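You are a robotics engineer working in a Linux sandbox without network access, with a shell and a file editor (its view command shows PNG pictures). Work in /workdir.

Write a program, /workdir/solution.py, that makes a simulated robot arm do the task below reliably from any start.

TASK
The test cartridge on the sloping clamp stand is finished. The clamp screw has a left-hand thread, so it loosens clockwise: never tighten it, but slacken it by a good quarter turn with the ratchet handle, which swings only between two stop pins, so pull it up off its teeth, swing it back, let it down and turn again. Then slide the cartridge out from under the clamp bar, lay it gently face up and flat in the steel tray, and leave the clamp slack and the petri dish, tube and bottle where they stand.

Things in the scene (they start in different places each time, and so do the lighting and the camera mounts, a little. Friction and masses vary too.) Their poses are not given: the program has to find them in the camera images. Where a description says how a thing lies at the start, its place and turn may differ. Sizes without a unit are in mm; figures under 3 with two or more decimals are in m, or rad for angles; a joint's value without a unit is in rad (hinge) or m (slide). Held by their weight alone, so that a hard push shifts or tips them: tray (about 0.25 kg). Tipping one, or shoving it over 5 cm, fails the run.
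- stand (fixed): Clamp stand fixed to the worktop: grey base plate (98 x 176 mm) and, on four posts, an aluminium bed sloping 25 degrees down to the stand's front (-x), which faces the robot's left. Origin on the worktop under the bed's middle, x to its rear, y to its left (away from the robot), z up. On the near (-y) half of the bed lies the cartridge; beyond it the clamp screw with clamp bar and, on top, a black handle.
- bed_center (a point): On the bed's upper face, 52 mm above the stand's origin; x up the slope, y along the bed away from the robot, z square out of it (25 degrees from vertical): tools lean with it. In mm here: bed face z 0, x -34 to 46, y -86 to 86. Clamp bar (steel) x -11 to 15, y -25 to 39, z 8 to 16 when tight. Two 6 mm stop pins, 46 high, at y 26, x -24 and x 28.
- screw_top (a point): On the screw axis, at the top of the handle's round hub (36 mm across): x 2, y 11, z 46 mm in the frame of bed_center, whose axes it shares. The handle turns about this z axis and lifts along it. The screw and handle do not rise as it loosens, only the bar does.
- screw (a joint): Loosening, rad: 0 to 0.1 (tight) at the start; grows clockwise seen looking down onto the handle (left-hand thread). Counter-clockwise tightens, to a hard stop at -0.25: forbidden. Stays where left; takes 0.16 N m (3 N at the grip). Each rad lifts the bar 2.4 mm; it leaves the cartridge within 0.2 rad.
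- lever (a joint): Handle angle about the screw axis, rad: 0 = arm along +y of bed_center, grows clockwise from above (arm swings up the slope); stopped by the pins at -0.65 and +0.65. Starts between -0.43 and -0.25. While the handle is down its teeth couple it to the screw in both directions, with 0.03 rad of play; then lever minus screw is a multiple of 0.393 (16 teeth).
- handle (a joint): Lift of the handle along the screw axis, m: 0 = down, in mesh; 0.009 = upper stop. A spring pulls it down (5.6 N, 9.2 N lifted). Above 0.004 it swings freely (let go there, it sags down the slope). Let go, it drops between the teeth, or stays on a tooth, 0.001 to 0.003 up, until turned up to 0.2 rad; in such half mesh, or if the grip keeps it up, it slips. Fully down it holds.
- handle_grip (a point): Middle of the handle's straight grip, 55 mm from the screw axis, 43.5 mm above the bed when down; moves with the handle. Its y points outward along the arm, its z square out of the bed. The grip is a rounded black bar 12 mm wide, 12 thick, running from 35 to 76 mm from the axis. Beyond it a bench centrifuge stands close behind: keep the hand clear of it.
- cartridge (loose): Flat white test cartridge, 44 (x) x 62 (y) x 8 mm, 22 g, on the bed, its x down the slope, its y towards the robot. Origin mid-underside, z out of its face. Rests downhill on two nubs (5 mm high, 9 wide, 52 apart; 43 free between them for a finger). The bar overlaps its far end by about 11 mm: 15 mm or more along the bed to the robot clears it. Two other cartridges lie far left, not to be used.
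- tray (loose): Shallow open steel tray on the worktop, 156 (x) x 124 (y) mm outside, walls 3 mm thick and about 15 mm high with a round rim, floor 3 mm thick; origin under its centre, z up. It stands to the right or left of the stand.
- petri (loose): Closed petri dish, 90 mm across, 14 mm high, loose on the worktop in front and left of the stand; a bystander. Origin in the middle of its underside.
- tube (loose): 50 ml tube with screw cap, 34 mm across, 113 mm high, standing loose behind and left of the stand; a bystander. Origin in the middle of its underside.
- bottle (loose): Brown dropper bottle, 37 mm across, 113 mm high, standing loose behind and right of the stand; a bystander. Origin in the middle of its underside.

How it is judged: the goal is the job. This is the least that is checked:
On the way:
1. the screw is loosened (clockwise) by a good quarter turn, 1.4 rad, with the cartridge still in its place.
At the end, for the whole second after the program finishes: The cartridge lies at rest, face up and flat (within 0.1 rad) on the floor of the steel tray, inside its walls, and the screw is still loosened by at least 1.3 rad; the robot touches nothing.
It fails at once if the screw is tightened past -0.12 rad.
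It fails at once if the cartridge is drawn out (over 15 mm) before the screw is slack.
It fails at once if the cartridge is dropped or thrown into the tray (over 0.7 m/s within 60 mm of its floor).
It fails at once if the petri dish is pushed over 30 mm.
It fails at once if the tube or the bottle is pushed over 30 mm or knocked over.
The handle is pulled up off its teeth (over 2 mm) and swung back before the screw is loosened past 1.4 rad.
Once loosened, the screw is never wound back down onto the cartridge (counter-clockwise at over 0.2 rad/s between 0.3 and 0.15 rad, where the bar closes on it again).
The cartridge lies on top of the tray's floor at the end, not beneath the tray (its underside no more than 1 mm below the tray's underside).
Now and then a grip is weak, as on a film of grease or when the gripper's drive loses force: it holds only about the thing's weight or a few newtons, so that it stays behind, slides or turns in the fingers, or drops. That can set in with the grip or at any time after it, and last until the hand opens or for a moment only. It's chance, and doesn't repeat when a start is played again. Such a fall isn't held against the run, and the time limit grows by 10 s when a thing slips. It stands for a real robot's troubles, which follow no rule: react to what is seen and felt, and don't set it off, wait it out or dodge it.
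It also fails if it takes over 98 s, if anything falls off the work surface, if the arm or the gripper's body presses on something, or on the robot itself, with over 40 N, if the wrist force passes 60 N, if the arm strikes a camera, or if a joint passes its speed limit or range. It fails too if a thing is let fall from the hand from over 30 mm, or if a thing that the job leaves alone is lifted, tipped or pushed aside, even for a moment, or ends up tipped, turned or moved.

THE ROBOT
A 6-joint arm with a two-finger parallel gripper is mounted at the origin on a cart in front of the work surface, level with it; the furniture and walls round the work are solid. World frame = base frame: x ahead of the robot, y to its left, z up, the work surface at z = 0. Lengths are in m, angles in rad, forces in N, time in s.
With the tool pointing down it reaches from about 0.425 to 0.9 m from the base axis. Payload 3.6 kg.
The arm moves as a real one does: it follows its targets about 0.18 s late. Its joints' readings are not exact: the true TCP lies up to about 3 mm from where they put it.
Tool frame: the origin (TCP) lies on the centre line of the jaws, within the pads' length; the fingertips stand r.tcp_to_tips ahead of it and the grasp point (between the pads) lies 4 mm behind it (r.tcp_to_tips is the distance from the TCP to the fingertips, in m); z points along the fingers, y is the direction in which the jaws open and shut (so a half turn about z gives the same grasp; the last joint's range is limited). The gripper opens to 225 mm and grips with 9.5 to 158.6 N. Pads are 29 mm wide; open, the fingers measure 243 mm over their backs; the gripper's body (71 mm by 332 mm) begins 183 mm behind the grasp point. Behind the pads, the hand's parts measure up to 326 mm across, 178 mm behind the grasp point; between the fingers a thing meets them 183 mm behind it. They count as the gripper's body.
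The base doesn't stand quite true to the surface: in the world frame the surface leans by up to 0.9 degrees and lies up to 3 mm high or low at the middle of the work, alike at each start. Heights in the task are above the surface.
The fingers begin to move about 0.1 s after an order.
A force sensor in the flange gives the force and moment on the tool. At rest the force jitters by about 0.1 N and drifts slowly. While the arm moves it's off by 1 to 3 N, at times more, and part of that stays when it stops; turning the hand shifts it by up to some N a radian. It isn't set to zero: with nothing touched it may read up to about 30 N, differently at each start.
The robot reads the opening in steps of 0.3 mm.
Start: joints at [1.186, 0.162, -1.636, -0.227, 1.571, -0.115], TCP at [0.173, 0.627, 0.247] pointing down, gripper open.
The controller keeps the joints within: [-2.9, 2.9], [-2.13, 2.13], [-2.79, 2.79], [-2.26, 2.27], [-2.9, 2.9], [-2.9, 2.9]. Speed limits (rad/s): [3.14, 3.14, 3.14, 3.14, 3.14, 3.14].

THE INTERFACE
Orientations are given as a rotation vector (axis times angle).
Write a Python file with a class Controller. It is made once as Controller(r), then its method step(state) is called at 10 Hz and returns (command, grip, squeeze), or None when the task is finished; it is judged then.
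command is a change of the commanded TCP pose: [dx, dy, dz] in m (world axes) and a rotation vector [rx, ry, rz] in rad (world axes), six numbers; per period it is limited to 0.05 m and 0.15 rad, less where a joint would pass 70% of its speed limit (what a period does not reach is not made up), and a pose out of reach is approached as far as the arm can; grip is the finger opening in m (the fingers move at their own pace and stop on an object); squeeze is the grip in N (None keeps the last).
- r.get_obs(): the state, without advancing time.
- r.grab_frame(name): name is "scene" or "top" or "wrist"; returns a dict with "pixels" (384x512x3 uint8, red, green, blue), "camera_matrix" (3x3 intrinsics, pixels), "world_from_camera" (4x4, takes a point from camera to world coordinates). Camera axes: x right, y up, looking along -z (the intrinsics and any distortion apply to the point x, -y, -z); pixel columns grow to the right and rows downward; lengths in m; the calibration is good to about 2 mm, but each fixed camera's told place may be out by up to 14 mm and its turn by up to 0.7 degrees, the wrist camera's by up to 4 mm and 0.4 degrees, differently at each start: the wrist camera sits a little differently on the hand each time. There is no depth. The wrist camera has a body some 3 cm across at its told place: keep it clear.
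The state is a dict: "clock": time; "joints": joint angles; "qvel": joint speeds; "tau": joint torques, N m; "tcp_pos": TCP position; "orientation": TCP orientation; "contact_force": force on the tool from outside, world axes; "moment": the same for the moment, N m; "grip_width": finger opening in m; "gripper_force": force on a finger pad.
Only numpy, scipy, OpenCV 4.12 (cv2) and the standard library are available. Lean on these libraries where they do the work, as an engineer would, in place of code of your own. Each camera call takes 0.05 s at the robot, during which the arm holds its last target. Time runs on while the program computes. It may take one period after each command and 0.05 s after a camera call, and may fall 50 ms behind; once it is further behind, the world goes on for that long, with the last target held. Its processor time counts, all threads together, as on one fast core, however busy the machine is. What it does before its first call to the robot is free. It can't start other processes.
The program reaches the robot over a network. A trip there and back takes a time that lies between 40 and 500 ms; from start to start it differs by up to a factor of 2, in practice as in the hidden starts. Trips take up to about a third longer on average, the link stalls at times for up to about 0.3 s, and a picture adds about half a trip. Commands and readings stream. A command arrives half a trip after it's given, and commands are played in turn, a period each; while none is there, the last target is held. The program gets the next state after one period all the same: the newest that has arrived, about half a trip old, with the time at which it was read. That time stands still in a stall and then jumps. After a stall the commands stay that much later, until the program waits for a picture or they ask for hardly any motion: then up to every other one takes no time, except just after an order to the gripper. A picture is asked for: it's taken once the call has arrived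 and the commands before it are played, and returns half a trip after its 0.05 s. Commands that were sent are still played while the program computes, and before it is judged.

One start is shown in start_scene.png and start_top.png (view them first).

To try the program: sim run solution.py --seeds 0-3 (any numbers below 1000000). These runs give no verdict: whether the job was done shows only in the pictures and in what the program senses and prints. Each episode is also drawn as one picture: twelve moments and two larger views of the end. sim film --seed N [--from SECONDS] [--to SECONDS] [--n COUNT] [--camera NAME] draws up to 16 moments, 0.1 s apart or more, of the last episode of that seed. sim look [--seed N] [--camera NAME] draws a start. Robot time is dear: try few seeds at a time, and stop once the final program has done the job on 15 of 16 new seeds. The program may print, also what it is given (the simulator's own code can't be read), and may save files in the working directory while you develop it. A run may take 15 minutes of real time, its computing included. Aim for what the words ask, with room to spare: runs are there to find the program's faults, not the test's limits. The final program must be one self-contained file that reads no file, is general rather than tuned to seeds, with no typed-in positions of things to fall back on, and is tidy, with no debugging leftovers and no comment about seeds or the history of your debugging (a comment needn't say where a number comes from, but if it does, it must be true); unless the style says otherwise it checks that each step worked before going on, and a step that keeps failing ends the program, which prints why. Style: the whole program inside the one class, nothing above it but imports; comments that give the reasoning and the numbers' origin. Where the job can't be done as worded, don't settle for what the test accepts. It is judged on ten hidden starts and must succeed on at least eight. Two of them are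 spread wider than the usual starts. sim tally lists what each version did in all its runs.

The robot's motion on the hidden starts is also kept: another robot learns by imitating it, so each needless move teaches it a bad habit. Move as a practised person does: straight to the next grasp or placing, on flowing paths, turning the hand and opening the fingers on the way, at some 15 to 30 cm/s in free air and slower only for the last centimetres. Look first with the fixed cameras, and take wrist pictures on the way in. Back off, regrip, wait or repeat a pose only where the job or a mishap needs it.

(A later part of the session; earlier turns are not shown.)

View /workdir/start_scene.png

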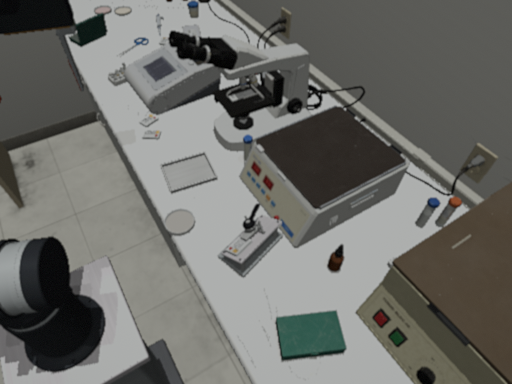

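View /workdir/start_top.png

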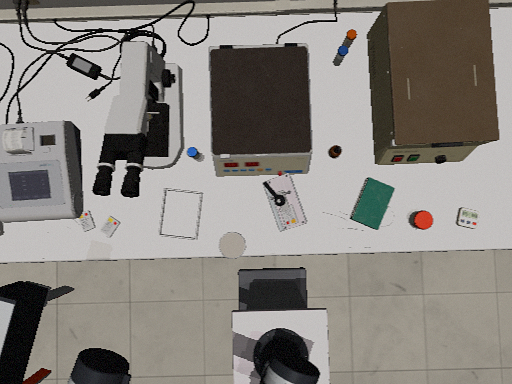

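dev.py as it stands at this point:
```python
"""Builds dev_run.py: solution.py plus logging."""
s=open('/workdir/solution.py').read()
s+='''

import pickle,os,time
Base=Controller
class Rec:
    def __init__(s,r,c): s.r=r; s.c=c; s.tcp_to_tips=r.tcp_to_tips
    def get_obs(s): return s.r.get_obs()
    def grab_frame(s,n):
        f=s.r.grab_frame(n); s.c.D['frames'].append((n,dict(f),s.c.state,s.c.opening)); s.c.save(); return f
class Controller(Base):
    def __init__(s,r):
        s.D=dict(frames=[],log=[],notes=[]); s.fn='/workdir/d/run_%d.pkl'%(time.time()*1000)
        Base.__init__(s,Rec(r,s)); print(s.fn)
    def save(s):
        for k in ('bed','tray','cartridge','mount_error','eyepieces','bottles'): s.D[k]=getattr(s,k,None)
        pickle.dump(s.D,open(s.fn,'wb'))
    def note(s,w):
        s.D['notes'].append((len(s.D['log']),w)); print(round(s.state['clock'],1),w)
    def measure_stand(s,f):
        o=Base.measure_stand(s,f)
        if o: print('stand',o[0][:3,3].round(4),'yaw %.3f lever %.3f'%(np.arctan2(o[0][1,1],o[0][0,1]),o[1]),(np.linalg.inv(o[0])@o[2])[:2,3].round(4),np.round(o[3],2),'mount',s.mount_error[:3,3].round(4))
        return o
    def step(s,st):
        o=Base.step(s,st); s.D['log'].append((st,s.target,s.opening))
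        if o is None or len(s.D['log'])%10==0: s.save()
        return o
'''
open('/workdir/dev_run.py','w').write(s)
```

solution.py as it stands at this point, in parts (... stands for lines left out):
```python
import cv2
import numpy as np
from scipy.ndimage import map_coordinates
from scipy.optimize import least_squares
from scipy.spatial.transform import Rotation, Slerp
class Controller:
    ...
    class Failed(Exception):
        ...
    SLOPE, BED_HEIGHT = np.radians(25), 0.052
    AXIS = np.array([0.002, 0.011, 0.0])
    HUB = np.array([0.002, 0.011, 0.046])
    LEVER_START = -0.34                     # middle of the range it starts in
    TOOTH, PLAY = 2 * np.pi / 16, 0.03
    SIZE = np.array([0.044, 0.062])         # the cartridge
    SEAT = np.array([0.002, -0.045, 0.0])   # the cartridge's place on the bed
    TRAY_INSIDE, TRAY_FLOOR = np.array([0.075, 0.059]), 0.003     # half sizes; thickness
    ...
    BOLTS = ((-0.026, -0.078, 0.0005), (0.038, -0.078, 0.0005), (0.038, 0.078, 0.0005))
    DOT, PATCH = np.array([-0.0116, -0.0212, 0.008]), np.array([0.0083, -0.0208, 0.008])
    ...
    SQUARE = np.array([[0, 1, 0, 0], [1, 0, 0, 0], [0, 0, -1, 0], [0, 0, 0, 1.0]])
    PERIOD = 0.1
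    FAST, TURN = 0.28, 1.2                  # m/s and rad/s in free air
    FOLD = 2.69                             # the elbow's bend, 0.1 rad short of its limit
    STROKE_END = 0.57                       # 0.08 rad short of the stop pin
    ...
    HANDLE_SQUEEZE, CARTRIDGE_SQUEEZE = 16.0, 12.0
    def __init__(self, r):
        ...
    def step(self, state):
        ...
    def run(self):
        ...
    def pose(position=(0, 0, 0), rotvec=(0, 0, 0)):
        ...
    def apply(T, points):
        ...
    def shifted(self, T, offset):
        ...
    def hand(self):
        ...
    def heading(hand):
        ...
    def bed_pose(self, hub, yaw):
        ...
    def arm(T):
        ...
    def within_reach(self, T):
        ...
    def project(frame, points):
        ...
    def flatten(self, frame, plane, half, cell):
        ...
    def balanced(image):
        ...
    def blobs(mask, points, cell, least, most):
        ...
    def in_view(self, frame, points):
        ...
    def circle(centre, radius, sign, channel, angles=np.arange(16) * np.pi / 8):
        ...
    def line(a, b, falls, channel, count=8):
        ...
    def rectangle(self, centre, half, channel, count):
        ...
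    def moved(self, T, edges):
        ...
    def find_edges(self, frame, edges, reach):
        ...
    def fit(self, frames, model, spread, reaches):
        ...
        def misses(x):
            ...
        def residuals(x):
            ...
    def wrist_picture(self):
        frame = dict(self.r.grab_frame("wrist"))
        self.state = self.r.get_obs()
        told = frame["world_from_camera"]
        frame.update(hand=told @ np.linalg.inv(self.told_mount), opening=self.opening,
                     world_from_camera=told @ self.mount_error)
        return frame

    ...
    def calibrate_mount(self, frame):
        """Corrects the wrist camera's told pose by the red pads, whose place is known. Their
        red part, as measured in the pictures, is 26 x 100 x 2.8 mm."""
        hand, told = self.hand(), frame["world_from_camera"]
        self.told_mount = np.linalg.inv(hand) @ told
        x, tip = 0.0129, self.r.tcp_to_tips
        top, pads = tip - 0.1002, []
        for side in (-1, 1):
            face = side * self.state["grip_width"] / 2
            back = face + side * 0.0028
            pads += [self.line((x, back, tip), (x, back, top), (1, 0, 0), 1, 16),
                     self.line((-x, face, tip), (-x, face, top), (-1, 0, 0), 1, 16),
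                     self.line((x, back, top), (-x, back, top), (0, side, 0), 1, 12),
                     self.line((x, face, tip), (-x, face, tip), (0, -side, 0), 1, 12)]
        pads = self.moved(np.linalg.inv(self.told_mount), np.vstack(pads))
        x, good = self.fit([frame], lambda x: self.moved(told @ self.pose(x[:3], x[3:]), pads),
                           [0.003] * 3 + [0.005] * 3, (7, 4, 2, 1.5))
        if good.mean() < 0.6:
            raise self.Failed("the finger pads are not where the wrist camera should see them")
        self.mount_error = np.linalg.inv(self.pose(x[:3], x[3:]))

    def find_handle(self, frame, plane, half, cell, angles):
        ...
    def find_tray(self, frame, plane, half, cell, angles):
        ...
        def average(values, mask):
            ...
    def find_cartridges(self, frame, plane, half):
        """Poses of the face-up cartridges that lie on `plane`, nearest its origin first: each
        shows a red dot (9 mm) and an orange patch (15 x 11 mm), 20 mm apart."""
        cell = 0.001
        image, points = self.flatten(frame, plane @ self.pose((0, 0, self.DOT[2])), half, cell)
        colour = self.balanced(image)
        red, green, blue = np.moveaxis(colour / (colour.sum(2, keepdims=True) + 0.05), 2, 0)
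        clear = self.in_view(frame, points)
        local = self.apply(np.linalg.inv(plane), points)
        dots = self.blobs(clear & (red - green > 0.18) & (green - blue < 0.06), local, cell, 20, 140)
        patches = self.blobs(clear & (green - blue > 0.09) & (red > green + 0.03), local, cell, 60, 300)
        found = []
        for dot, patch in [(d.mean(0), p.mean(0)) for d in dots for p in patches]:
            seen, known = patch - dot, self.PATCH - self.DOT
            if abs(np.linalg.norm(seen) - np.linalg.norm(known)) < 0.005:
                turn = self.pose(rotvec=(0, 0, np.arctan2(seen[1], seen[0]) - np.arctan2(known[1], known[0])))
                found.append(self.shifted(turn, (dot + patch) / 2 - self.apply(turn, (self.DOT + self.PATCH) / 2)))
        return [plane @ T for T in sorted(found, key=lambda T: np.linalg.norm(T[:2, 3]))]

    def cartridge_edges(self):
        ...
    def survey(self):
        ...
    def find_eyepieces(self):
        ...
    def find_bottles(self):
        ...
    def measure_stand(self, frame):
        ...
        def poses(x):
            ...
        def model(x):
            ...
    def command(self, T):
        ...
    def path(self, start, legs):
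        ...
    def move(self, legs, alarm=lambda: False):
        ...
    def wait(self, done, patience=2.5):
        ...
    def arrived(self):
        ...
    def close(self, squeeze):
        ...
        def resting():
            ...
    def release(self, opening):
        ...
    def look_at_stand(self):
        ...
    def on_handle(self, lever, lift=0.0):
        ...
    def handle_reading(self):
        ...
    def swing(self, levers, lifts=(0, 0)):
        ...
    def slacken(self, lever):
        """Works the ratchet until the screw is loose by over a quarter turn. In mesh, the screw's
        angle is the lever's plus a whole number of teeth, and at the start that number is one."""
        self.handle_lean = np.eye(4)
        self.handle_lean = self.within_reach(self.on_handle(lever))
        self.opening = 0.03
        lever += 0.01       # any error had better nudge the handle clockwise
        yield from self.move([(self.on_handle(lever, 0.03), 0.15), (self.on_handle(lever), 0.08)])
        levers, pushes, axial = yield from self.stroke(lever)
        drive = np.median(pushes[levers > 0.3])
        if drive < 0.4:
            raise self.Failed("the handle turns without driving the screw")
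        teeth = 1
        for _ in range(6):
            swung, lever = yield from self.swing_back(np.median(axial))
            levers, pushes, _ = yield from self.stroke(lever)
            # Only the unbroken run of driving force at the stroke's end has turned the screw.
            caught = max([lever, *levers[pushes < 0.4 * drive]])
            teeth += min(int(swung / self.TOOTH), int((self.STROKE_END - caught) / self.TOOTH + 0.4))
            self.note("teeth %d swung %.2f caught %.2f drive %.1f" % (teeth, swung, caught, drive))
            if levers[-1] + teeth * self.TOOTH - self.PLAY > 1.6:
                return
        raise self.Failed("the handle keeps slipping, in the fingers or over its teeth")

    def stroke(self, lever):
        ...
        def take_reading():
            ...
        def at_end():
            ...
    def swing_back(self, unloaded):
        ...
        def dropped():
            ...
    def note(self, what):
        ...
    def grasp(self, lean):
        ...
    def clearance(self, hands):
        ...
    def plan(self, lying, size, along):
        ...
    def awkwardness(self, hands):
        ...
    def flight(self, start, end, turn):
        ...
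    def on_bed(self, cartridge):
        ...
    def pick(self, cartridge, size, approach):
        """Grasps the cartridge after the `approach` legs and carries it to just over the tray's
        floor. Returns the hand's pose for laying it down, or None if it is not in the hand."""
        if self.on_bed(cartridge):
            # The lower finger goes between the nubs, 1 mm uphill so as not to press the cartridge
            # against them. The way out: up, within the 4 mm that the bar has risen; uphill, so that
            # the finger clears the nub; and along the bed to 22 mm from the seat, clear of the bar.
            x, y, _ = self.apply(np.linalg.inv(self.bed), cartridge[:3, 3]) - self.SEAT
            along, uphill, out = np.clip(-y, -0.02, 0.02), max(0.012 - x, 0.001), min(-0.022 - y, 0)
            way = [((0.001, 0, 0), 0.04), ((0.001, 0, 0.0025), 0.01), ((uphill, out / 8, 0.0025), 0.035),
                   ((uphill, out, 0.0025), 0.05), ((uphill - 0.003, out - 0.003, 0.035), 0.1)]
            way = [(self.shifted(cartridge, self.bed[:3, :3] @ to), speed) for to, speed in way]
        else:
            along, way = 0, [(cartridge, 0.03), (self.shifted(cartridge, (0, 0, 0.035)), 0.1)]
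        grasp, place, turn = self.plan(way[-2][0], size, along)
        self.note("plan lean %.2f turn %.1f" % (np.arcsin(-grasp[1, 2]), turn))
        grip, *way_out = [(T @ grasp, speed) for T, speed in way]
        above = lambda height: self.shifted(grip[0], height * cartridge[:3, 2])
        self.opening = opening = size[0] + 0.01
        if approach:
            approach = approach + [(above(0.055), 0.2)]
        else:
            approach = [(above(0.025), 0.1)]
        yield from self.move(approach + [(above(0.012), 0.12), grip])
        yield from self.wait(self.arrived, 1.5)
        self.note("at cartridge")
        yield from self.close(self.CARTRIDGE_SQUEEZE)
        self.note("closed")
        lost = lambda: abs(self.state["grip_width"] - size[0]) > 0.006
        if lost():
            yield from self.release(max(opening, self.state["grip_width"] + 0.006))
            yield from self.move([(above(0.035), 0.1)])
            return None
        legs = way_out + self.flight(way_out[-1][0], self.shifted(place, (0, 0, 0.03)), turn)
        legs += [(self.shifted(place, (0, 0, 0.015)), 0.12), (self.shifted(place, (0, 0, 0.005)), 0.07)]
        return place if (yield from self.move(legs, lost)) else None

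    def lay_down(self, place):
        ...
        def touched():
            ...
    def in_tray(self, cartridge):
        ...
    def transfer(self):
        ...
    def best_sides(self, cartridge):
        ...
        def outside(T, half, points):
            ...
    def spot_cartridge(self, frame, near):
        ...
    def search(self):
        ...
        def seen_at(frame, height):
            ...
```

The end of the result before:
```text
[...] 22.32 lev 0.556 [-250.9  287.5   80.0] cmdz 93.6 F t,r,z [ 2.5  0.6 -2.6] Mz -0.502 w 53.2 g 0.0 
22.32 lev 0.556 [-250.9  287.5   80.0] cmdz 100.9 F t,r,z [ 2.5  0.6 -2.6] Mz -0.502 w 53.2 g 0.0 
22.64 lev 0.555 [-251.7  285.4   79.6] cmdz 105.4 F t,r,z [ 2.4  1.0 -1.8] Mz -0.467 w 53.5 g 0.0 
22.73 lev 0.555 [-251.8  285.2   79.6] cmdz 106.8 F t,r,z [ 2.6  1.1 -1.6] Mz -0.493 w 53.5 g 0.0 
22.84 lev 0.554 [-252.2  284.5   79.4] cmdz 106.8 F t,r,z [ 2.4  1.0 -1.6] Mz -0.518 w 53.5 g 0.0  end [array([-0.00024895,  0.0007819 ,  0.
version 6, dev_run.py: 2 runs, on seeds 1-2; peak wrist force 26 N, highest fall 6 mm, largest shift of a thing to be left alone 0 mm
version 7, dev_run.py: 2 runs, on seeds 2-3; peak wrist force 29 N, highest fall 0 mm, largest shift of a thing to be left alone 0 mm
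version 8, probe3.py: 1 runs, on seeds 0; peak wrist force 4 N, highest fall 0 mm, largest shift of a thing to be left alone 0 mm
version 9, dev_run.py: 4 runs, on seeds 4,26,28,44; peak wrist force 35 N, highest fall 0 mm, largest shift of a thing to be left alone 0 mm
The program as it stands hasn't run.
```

```bash
cd /workdir; python3 - <<'E'
s=open('solution.py').read()
def rep(a,b):
    global s
    assert a in s,a
    s=s.replace(a,b)
rep("min(-0.022 - y, 0)","min(-0.027 - y, 0)");rep("to 22 mm from the seat","to 27 mm from the seat")
rep("        teeth = 1\n","        teeth, unloaded = 1, np.median(axial[:5])       # read before the fingers met the handle\n")
rep("self.swing_back(np.median(axial))","self.swing_back(unloaded)")
open('solution.py','w').write(s)
E
cat > rim.py <<'E'
import pickle,glob,sys,numpy as np
from solution import Controller as C
c=C.__new__(C)
for fn in sorted(glob.glob('d/run_*'))[-int(sys.argv[1]):]:
    D=pickle.load(open(fn,'rb'));N={w.split()[0]:i for i,w in D['notes']}
    if 'touched' not in N: print(fn,'no touch');continue
    H=[c.pose(l[0]['tcp_pos'],l[0]['orientation']) for l in D['log']];i0=N['closed'];i1=N['touched']
    G=np.linalg.inv(H[i0+1])@D['cartridge'];pts=c.apply(G,[(x,y,0) for x in(-.022,0,.022) for y in(-.031,0,.031)]);pts=np.vstack([pts,[(x,y,.008) for x in(-.0145,.0145) for y in(-.031,.031)]])
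    m=1;bar=1
    for k in range(i0,i1):
      for u in np.linspace(0,1,5):
        T=H[k]*(1-u)+H[k+1]*u;p=c.apply(np.linalg.inv(D['tray'])@T,pts);d=np.abs((np.abs(p[:,:2])-(.0765,.0605)).max(1))-.0015
        m=min(m,np.hypot(d.clip(0),(p[:,2]-.015).clip(0)).min())
        q=c.apply(np.linalg.inv(D['bed'])@T@G,[0,.031,.008])
        if q[1]>-.025 and k<i0+20: bar=min(bar,.0121-q[2])
    F=np.array([l[0]['contact_force'] for l in D['log']])
    print(fn,'rim %.1f bar %.1f'%(m*1e3,bar*1e3),'Fcarry %.1f Fplace %.1f'%(np.linalg.norm(F[i0:N['over']]-F[i0],axis=1).max(),np.linalg.norm(F[N['over']:]-F[-1],axis=1).max()))
E
python3 dev.py; for s in 5-6 7-8 9-10 11-12; do sim run dev_run.py --seeds $s > d/o$s.txt & done; wait; cat d/o5-6.txt d/o7-8.txt d/o9-10.txt d/o11-12.txt | grep -v -E "stroke$|closed|back$|drawn|at cartridge|over tray"; python3 rim.py 8
```

```text
seed 5: ran (27.61 s, 0.68 s of it while the program computed)
  peaks (forces smoothed over 0.04 s; joint_speed as a share of its limit): {'wrist_N': 29.89, 'joint_speed': 0.28}
  printed:
    /workdir/d/run_1799221395246.pkl
    stand [0.5151 0.0365 0.0539] yaw 0.108 lever -0.331 [ 0.0028 -0.0451] [1. 1. 1.] mount [-0.0006 -0.0039 -0.0023]
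    9.5 lifted 7.5
    13.8 teeth 3 swung 0.92 caught -0.32 drive 1.5
    13.9 plan lean -0.00 turn 0.0
    21.6 touched [0.00027657 0.00014878 0.00144444]
    23.3 end []
    The cartridge is neither in the hand nor in its place in the tray; looking for it.
seed 6: ran (24.92 s, 0.59 s of it while the program computed)
  peaks (forces smoothed over 0.04 s; joint_speed as a share of its limit): {'wrist_N': 22.41, 'joint_speed': 0.31}
  printed:
    /workdir/d/run_1799221396544.pkl
    stand [ 0.5167 -0.0064  0.0535] yaw 0.415 lever -0.314 [ 0.0027 -0.0432] [1. 1. 1.] mount [-0.0009 -0.     -0.0059]
    8.7 lifted 8.5
    12.8 teeth 3 swung 0.92 caught -0.34 drive 1.3
    12.9 plan lean 0.06 turn 2.1
    22.1 touched [0.00188489 0.00163394 0.00212575]
    23.5 end [array([-0.02245203,  0.00024033,  0.003     ])]
2 run
seed 7: ran (25.31 s, 0.51 s of it while the program computed)
  peaks (forces smoothed over 0.04 s; joint_speed as a share of its limit): {'wrist_N': 24.55, 'joint_speed': 0.25}
  printed:
    /workdir/d/run_1799221395830.pkl
    stand [ 0.4857 -0.0362  0.0544] yaw -0.417 lever -0.319 [ 0.0028 -0.0433] [1.   0.99 1.  ] mount [ 0.0016 -0.0009 -0.0039]
    10.0 lifted 8.2
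    14.3 teeth 3 swung 0.92 caught -0.31 drive 1.5
    14.4 plan lean -0.00 turn 0.0
    22.4 touched [ 4.64229289e-04  1.97712363e-05 -1.10219338e-04]
    23.9 end [array([ 0.00119011, -0.0010015 ,  0.003     ])]
seed 8: ran (23.57 s, 0.56 s of it while the program computed)
  peaks (forces smoothed over 0.04 s; joint_speed as a share of its limit): {'wrist_N': 29.25, 'joint_speed': 0.29}
  printed:
    /workdir/d/run_1799221395604.pkl
    stand [0.4875 0.0443 0.0543] yaw 0.137 lever -0.321 [ 0.0028 -0.0432] [1. 1. 1.] mount [ 0.0019  0.0002 -0.0037]
    8.8 lifted 7.8
    13.1 teeth 3 swung 0.92 caught -0.31 drive 1.5
    13.2 plan lean -0.09 turn 0.7
    20.8 touched [0.00048707 0.0008184  0.00157991]
    22.2 end [array([-0.02140323,  0.00037233,  0.003     ])]
2 run
seed 9: ran (23.12 s, 0.66 s of it while the program computed)
  peaks (forces smoothed over 0.04 s; joint_speed as a share of its limit): {'wrist_N': 28.18, 'joint_speed': 0.32}
  printed:
    /workdir/d/run_1799221395944.pkl
    stand [ 0.5174 -0.0263  0.054 ] yaw 0.331 lever -0.314 [ 0.0028 -0.043 ] [1.   0.99 1.  ] mount [-0.0014 -0.0007 -0.0042]
    8.6 lifted 7.7
    12.7 teeth 3 swung 0.92 caught -0.34 drive 1.3
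    12.8 plan lean -0.00 turn -0.5
    20.4 touched [0.00044999 0.00045717 0.0017257 ]
    21.7 end [array([-0.00029077,  0.0003537 ,  0.003     ])]
seed 10: ran (24.32 s, 0.56 s of it while the program computed)
  peaks (forces smoothed over 0.04 s; joint_speed as a share of its limit): {'wrist_N': 22.38, 'joint_speed': 0.29}
  printed:
    /workdir/d/run_1799221395245.pkl
    stand [ 0.5188 -0.0357  0.0536] yaw 0.048 lever -0.378 [ 0.0028 -0.0463] [1. 1. 1.] mount [ 0.0024  0.0008 -0.0007]
    9.1 lifted 8.2
    13.2 teeth 3 swung 0.92 caught -0.33 drive 1.5
    13.3 plan lean -0.00 turn -0.2
    21.4 touched [0.00061829 0.00050614 0.00044682]
    22.9 end [array([-9.19453147e-05, -5.50298203e-04,  3.00000000e-03])]
2 run
seed 11: ran (25.74 s, 0.5 s of it while the program computed)
  peaks (forces smoothed over 0.04 s; joint_speed as a share of its limit): {'wrist_N': 29.24, 'joint_speed': 0.28}
  printed:
    /workdir/d/run_1799221395948.pkl
    stand [ 0.4813 -0.086   0.0535] yaw -0.043 lever -0.316 [ 0.0027 -0.043 ] [1. 1. 1.] mount [-0.0001  0.0014 -0.001 ]
    9.7 lifted 6.8
    14.0 teeth 3 swung 0.92 caught -0.32 drive 1.4
    14.1 plan lean -0.00 turn 0.0
    22.6 touched [0.000322   0.00078236 0.00243913]
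    24.3 end [array([-0.01568779,  0.00064776,  0.003     ])]
seed 12: ran (22.67 s, 0.74 s of it while the program computed)
  peaks (forces smoothed over 0.04 s; joint_speed as a share of its limit): {'wrist_N': 20.63, 'joint_speed': 0.3}
  printed:
    /workdir/d/run_1799221395565.pkl
    stand [0.4856 0.0028 0.054 ] yaw 0.295 lever -0.323 [ 0.0029 -0.0457] [1. 1. 1.] mount [ 0.0001 -0.0012 -0.0059]
    8.5 lifted 8.2
    12.5 teeth 3 swung 0.92 caught -0.32 drive 1.3
    12.6 plan lean -0.00 turn 0.0
    19.9 touched [0.00049483 0.00063158 0.00237062]
    21.3 end [array([ 4.51004572e-04, -6.53331854e-05,  3.00000000e-03])]
2 run
d/run_1799221395245.pkl rim 17.8 bar 1.2 Fcarry 3.5 Fplace 20.1
d/run_1799221395246.pkl rim 18.5 bar 1.4 Fcarry 4.0 Fplace 15.3
d/run_1799221395565.pkl rim 14.8 bar 1.0 Fcarry 4.6 Fplace 16.1
d/run_1799221395604.pkl rim 15.3 bar 1.4 Fcarry 6.4 Fplace 13.1
d/run_1799221395830.pkl rim 19.3 bar 1.8 Fcarry 4.1 Fplace 10.3
d/run_1799221395944.pkl rim 17.3 bar 1.4 Fcarry 4.5 Fplace 13.3
d/run_1799221395948.pkl rim 19.1 bar 1.2 Fcarry 5.0 Fplace 17.5
d/run_1799221396544.pkl rim 9.2 bar 1.5 Fcarry 9.2 Fplace 18.9
```

```bash
cd /workdir; python3 -c "
import pickle,cv2,numpy as np,glob
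t=[]
for fn in sorted(glob.glob('d/run_*'))[-8:]:
    D=pickle.load(open(fn,'rb'));t.append(cv2.resize(D['frames'][3][1]['pixels'][150:270,195:315,::-1],None,fx=4,fy=4,interpolation=cv2.INTER_CUBIC))
cv2.imwrite('v.png',np.vstack([np.hstack(t[:4]),np.hstack(t[4:])]))"; ls pics | tail -20
```

View /workdir/v.png

```text
film_13_44.png
film_14_26.png
film_16_10.png
film_16_9.png
film_19_7.png
film_19_8.png
film_20_11.png
film_20_12.png
film_22_5.png
film_22_6.png
film_2_0.png
film_3_0.png
film_4_0.png
film_5_0.png
film_7_1.png
film_7_2.png
film_9_2.png
film_9_3.png
look_1.png
part_0_0.png
```

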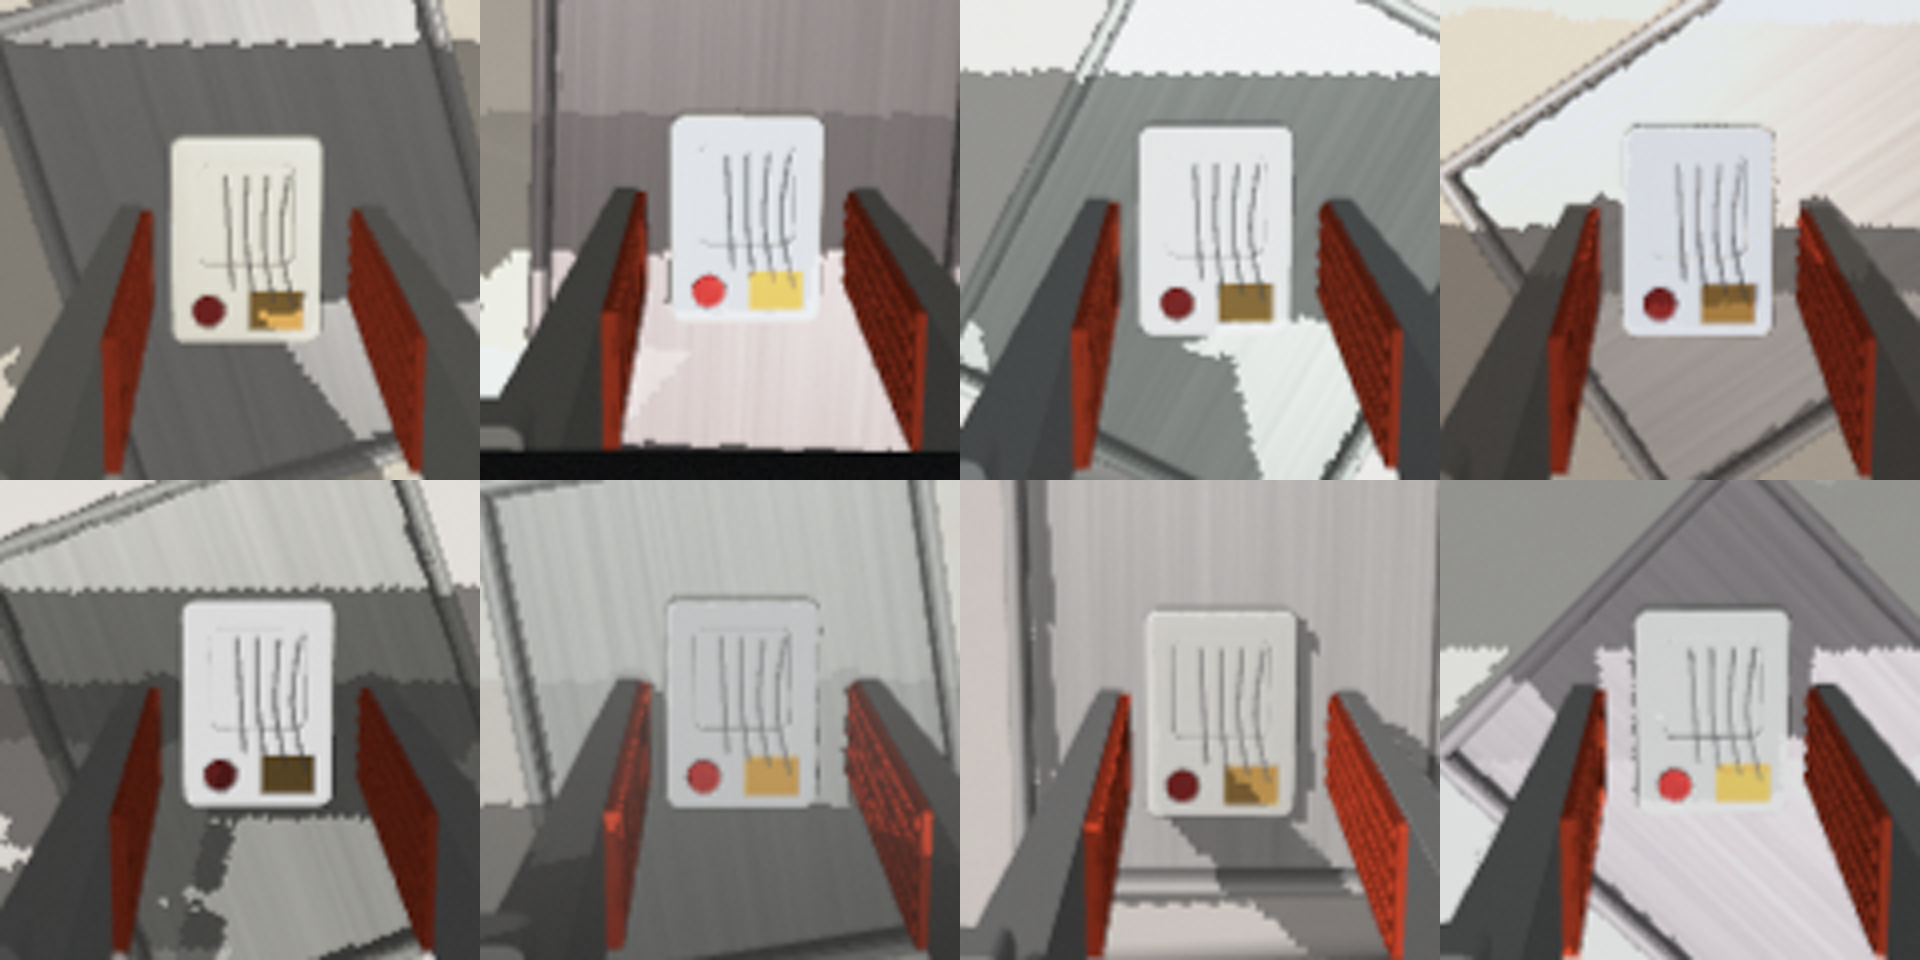

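```bash
cd /workdir; python3 - <<'E'
s=open('solution.py').read()
a='''        patches = self.blobs(clear & (green - blue > 0.09) & (red > green + 0.03), local, cell, 60, 300)
'''
assert a in s
s=s.replace(a,'''        # In glare the patch turns yellow, in shadow brown.
        orange = (red + green - 2 * blue > 0.2) & (green - blue > 0.06) & (red > green - 0.03)
        patches = self.blobs(clear & orange, local, cell, 60, 300)
''')
open('solution.py','w').write(s)
E
for s in $(seq 2 61); do sim look --seed $s --camera wrist >/dev/null; mv pics/look_$s.png d/wr_$s.png; done
cat > t6.py <<'E'
import cv2,pickle,glob,numpy as np
np.set_printoptions(precision=4,suppress=True,linewidth=200)
from solution import Controller
o,f=pickle.load(open(glob.glob('d/s0*')[0],'rb'))
class R:
    tcp_to_tips=.008
    def get_obs(s): return o
c=Controller(R());res=[];M=[]
for i in range(2,62):
    fr=dict(f['wrist'],pixels=np.ascontiguousarray(cv2.imread('d/wr_%d.png'%i)[...,::-1]))
    try: c.calibrate_mount(fr);M.append(c.mount_error[:3,3])
    except Exception as e: print(i,e)
    res.append(len(c.find_cartridges(fr,c.pose((.45,.55,0)),(.2,.2))))
print(res,np.mean(M,0),np.std(M,0))
A=[];b=[]
for fn in sorted(glob.glob('d/run_*'))[3:]:
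    D=pickle.load(open(fn,'rb'));N={w.split()[0]:(i,w) for i,w in D['notes']}
    c.told_mount=np.linalg.inv(c.pose(D['frames'][1][2]['tcp_pos'],D['frames'][1][2]['orientation']))@D['frames'][1][1]['world_from_camera']
    fr=D['frames'][3][1];fr=dict(fr,world_from_camera=fr['world_from_camera']@D['mount_error'])
    dz=float(N['touched'][1].strip(']').split()[-1]);p=D['log'][N['touched'][0]][0]['tcp_pos'];d=p[:2]-D['bed'][:2,3]
    A.append([1,*d]);b.append(dz);print(len(c.find_cartridges(fr,D['tray']@c.pose((0,0,.003)),(.09,.08))),d,round(dz*1e3,1),D['bed'][:3,3],D['bed'][2,1].round(3))
x=np.linalg.lstsq(np.array(A),np.array(b))[0];print(x,(np.array(A)@x-b)*1e3)
E
python3 t6.py
```

```text
mv: cannot stat 'pics/look_2.png': No such file or directory
mv: cannot stat 'pics/look_3.png': No such file or directory
mv: cannot stat 'pics/look_4.png': No such file or directory
mv: cannot stat 'pics/look_5.png': No such file or directory
mv: cannot stat 'pics/look_6.png': No such file or directory
mv: cannot stat 'pics/look_7.png': No such file or directory
mv: cannot stat 'pics/look_8.png': No such file or directory
mv: cannot stat 'pics/look_9.png': No such file or directory
mv: cannot stat 'pics/look_10.png': No such file or directory
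mv: cannot stat 'pics/look_11.png': No such file or directory
mv: cannot stat 'pics/look_12.png': No such file or directory
mv: cannot stat 'pics/look_13.png': No such file or directory
mv: cannot stat 'pics/look_14.png': No such file or directory
mv: cannot stat 'pics/look_15.png': No such file or directory
mv: cannot stat 'pics/look_16.png': No such file or directory
mv: cannot stat 'pics/look_17.png': No such file or directory
mv: cannot stat 'pics/look_18.png': No such file or directory
mv: cannot stat 'pics/look_19.png': No such file or directory
mv: cannot stat 'pics/look_20.png': No such file or directory
mv: cannot stat 'pics/look_21.png': No such file or directory
mv: cannot stat 'pics/look_22.png': No such file or directory
mv: cannot stat 'pics/look_23.png': No such file or directory
mv: cannot stat 'pics/look_24.png': No such file or directory
mv: cannot stat 'pics/look_25.png': No such file or directory
mv: cannot stat 'pics/look_26.png': No such file or directory
mv: cannot stat 'pics/look_27.png': No such file or directory
mv: cannot stat 'pics/look_28.png': No such file or directory
mv: cannot stat 'pics/look_29.png': No such file or directory
mv: cannot stat 'pics/look_30.png': No such file or directory
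mv: cannot stat 'pics/look_31.png': No such file or directory
mv: cannot stat 'pics/look_32.png': No such file or directory
mv: cannot stat 'pics/look_33.png': No such file or directory
mv: cannot stat 'pics/look_34.png': No such file or directory
mv: cannot stat 'pics/look_35.png': No such file or directory
mv: cannot stat 'pics/look_36.png': No such file or directory
mv: cannot stat 'pics/look_37.png': No such file or directory
mv: cannot stat 'pics/look_38.png': No such file or directory
mv: cannot stat 'pics/look_39.png': No such file or directory
mv: cannot stat 'pics/look_40.png': No such file or directory
mv: cannot stat 'pics/look_41.png': No such file or directory
mv: cannot stat 'pics/look_42.png': No such file or directory
mv: cannot stat 'pics/look_43.png': No such file or directory
mv: cannot stat 'pics/look_44.png': No such file or directory
mv: cannot stat 'pics/look_45.png': No such file or directory
mv: cannot stat 'pics/look_46.png': No such file or directory
mv: cannot stat 'pics/look_47.png': No such file or directory
mv: cannot stat 'pics/look_48.png': No such file or directory
mv: cannot stat 'pics/look_49.png': No such file or directory
mv: cannot stat 'pics/look_50.png': No such file or directory
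mv: cannot stat 'pics/look_51.png': No such file or directory
mv: cannot stat 'pics/look_52.png': No such file or directory
mv: cannot stat 'pics/look_53.png': No such file or directory
mv: cannot stat 'pics/look_54.png': No such file or directory
mv: cannot stat 'pics/look_55.png': No such file or directory
mv: cannot stat 'pics/look_56.png': No such file or directory
mv: cannot stat 'pics/look_57.png': No such file or directory
mv: cannot stat 'pics/look_58.png': No such file or directory
mv: cannot stat 'pics/look_59.png': No such file or directory
mv: cannot stat 'pics/look_60.png': No such file or directory
mv: cannot stat 'pics/look_61.png': No such file or directory
[ WARN:0@0.278] global loadsave.cpp:275 findDecoder imread_('d/wr_2.png'): can't open/read file: check file path/integrity
Traceback (most recent call last):
  File "/workdir/t6.py", line 10, in <module>
    fr=dict(f['wrist'],pixels=np.ascontiguousarray(cv2.imread('d/wr_%d.png'%i)[...,::-1]))
                                                   ~~~~~~~~~~~~~~~~~~~~~~~~~~~^^^^^^^^^^
TypeError: 'NoneType' object is not subscriptable
```

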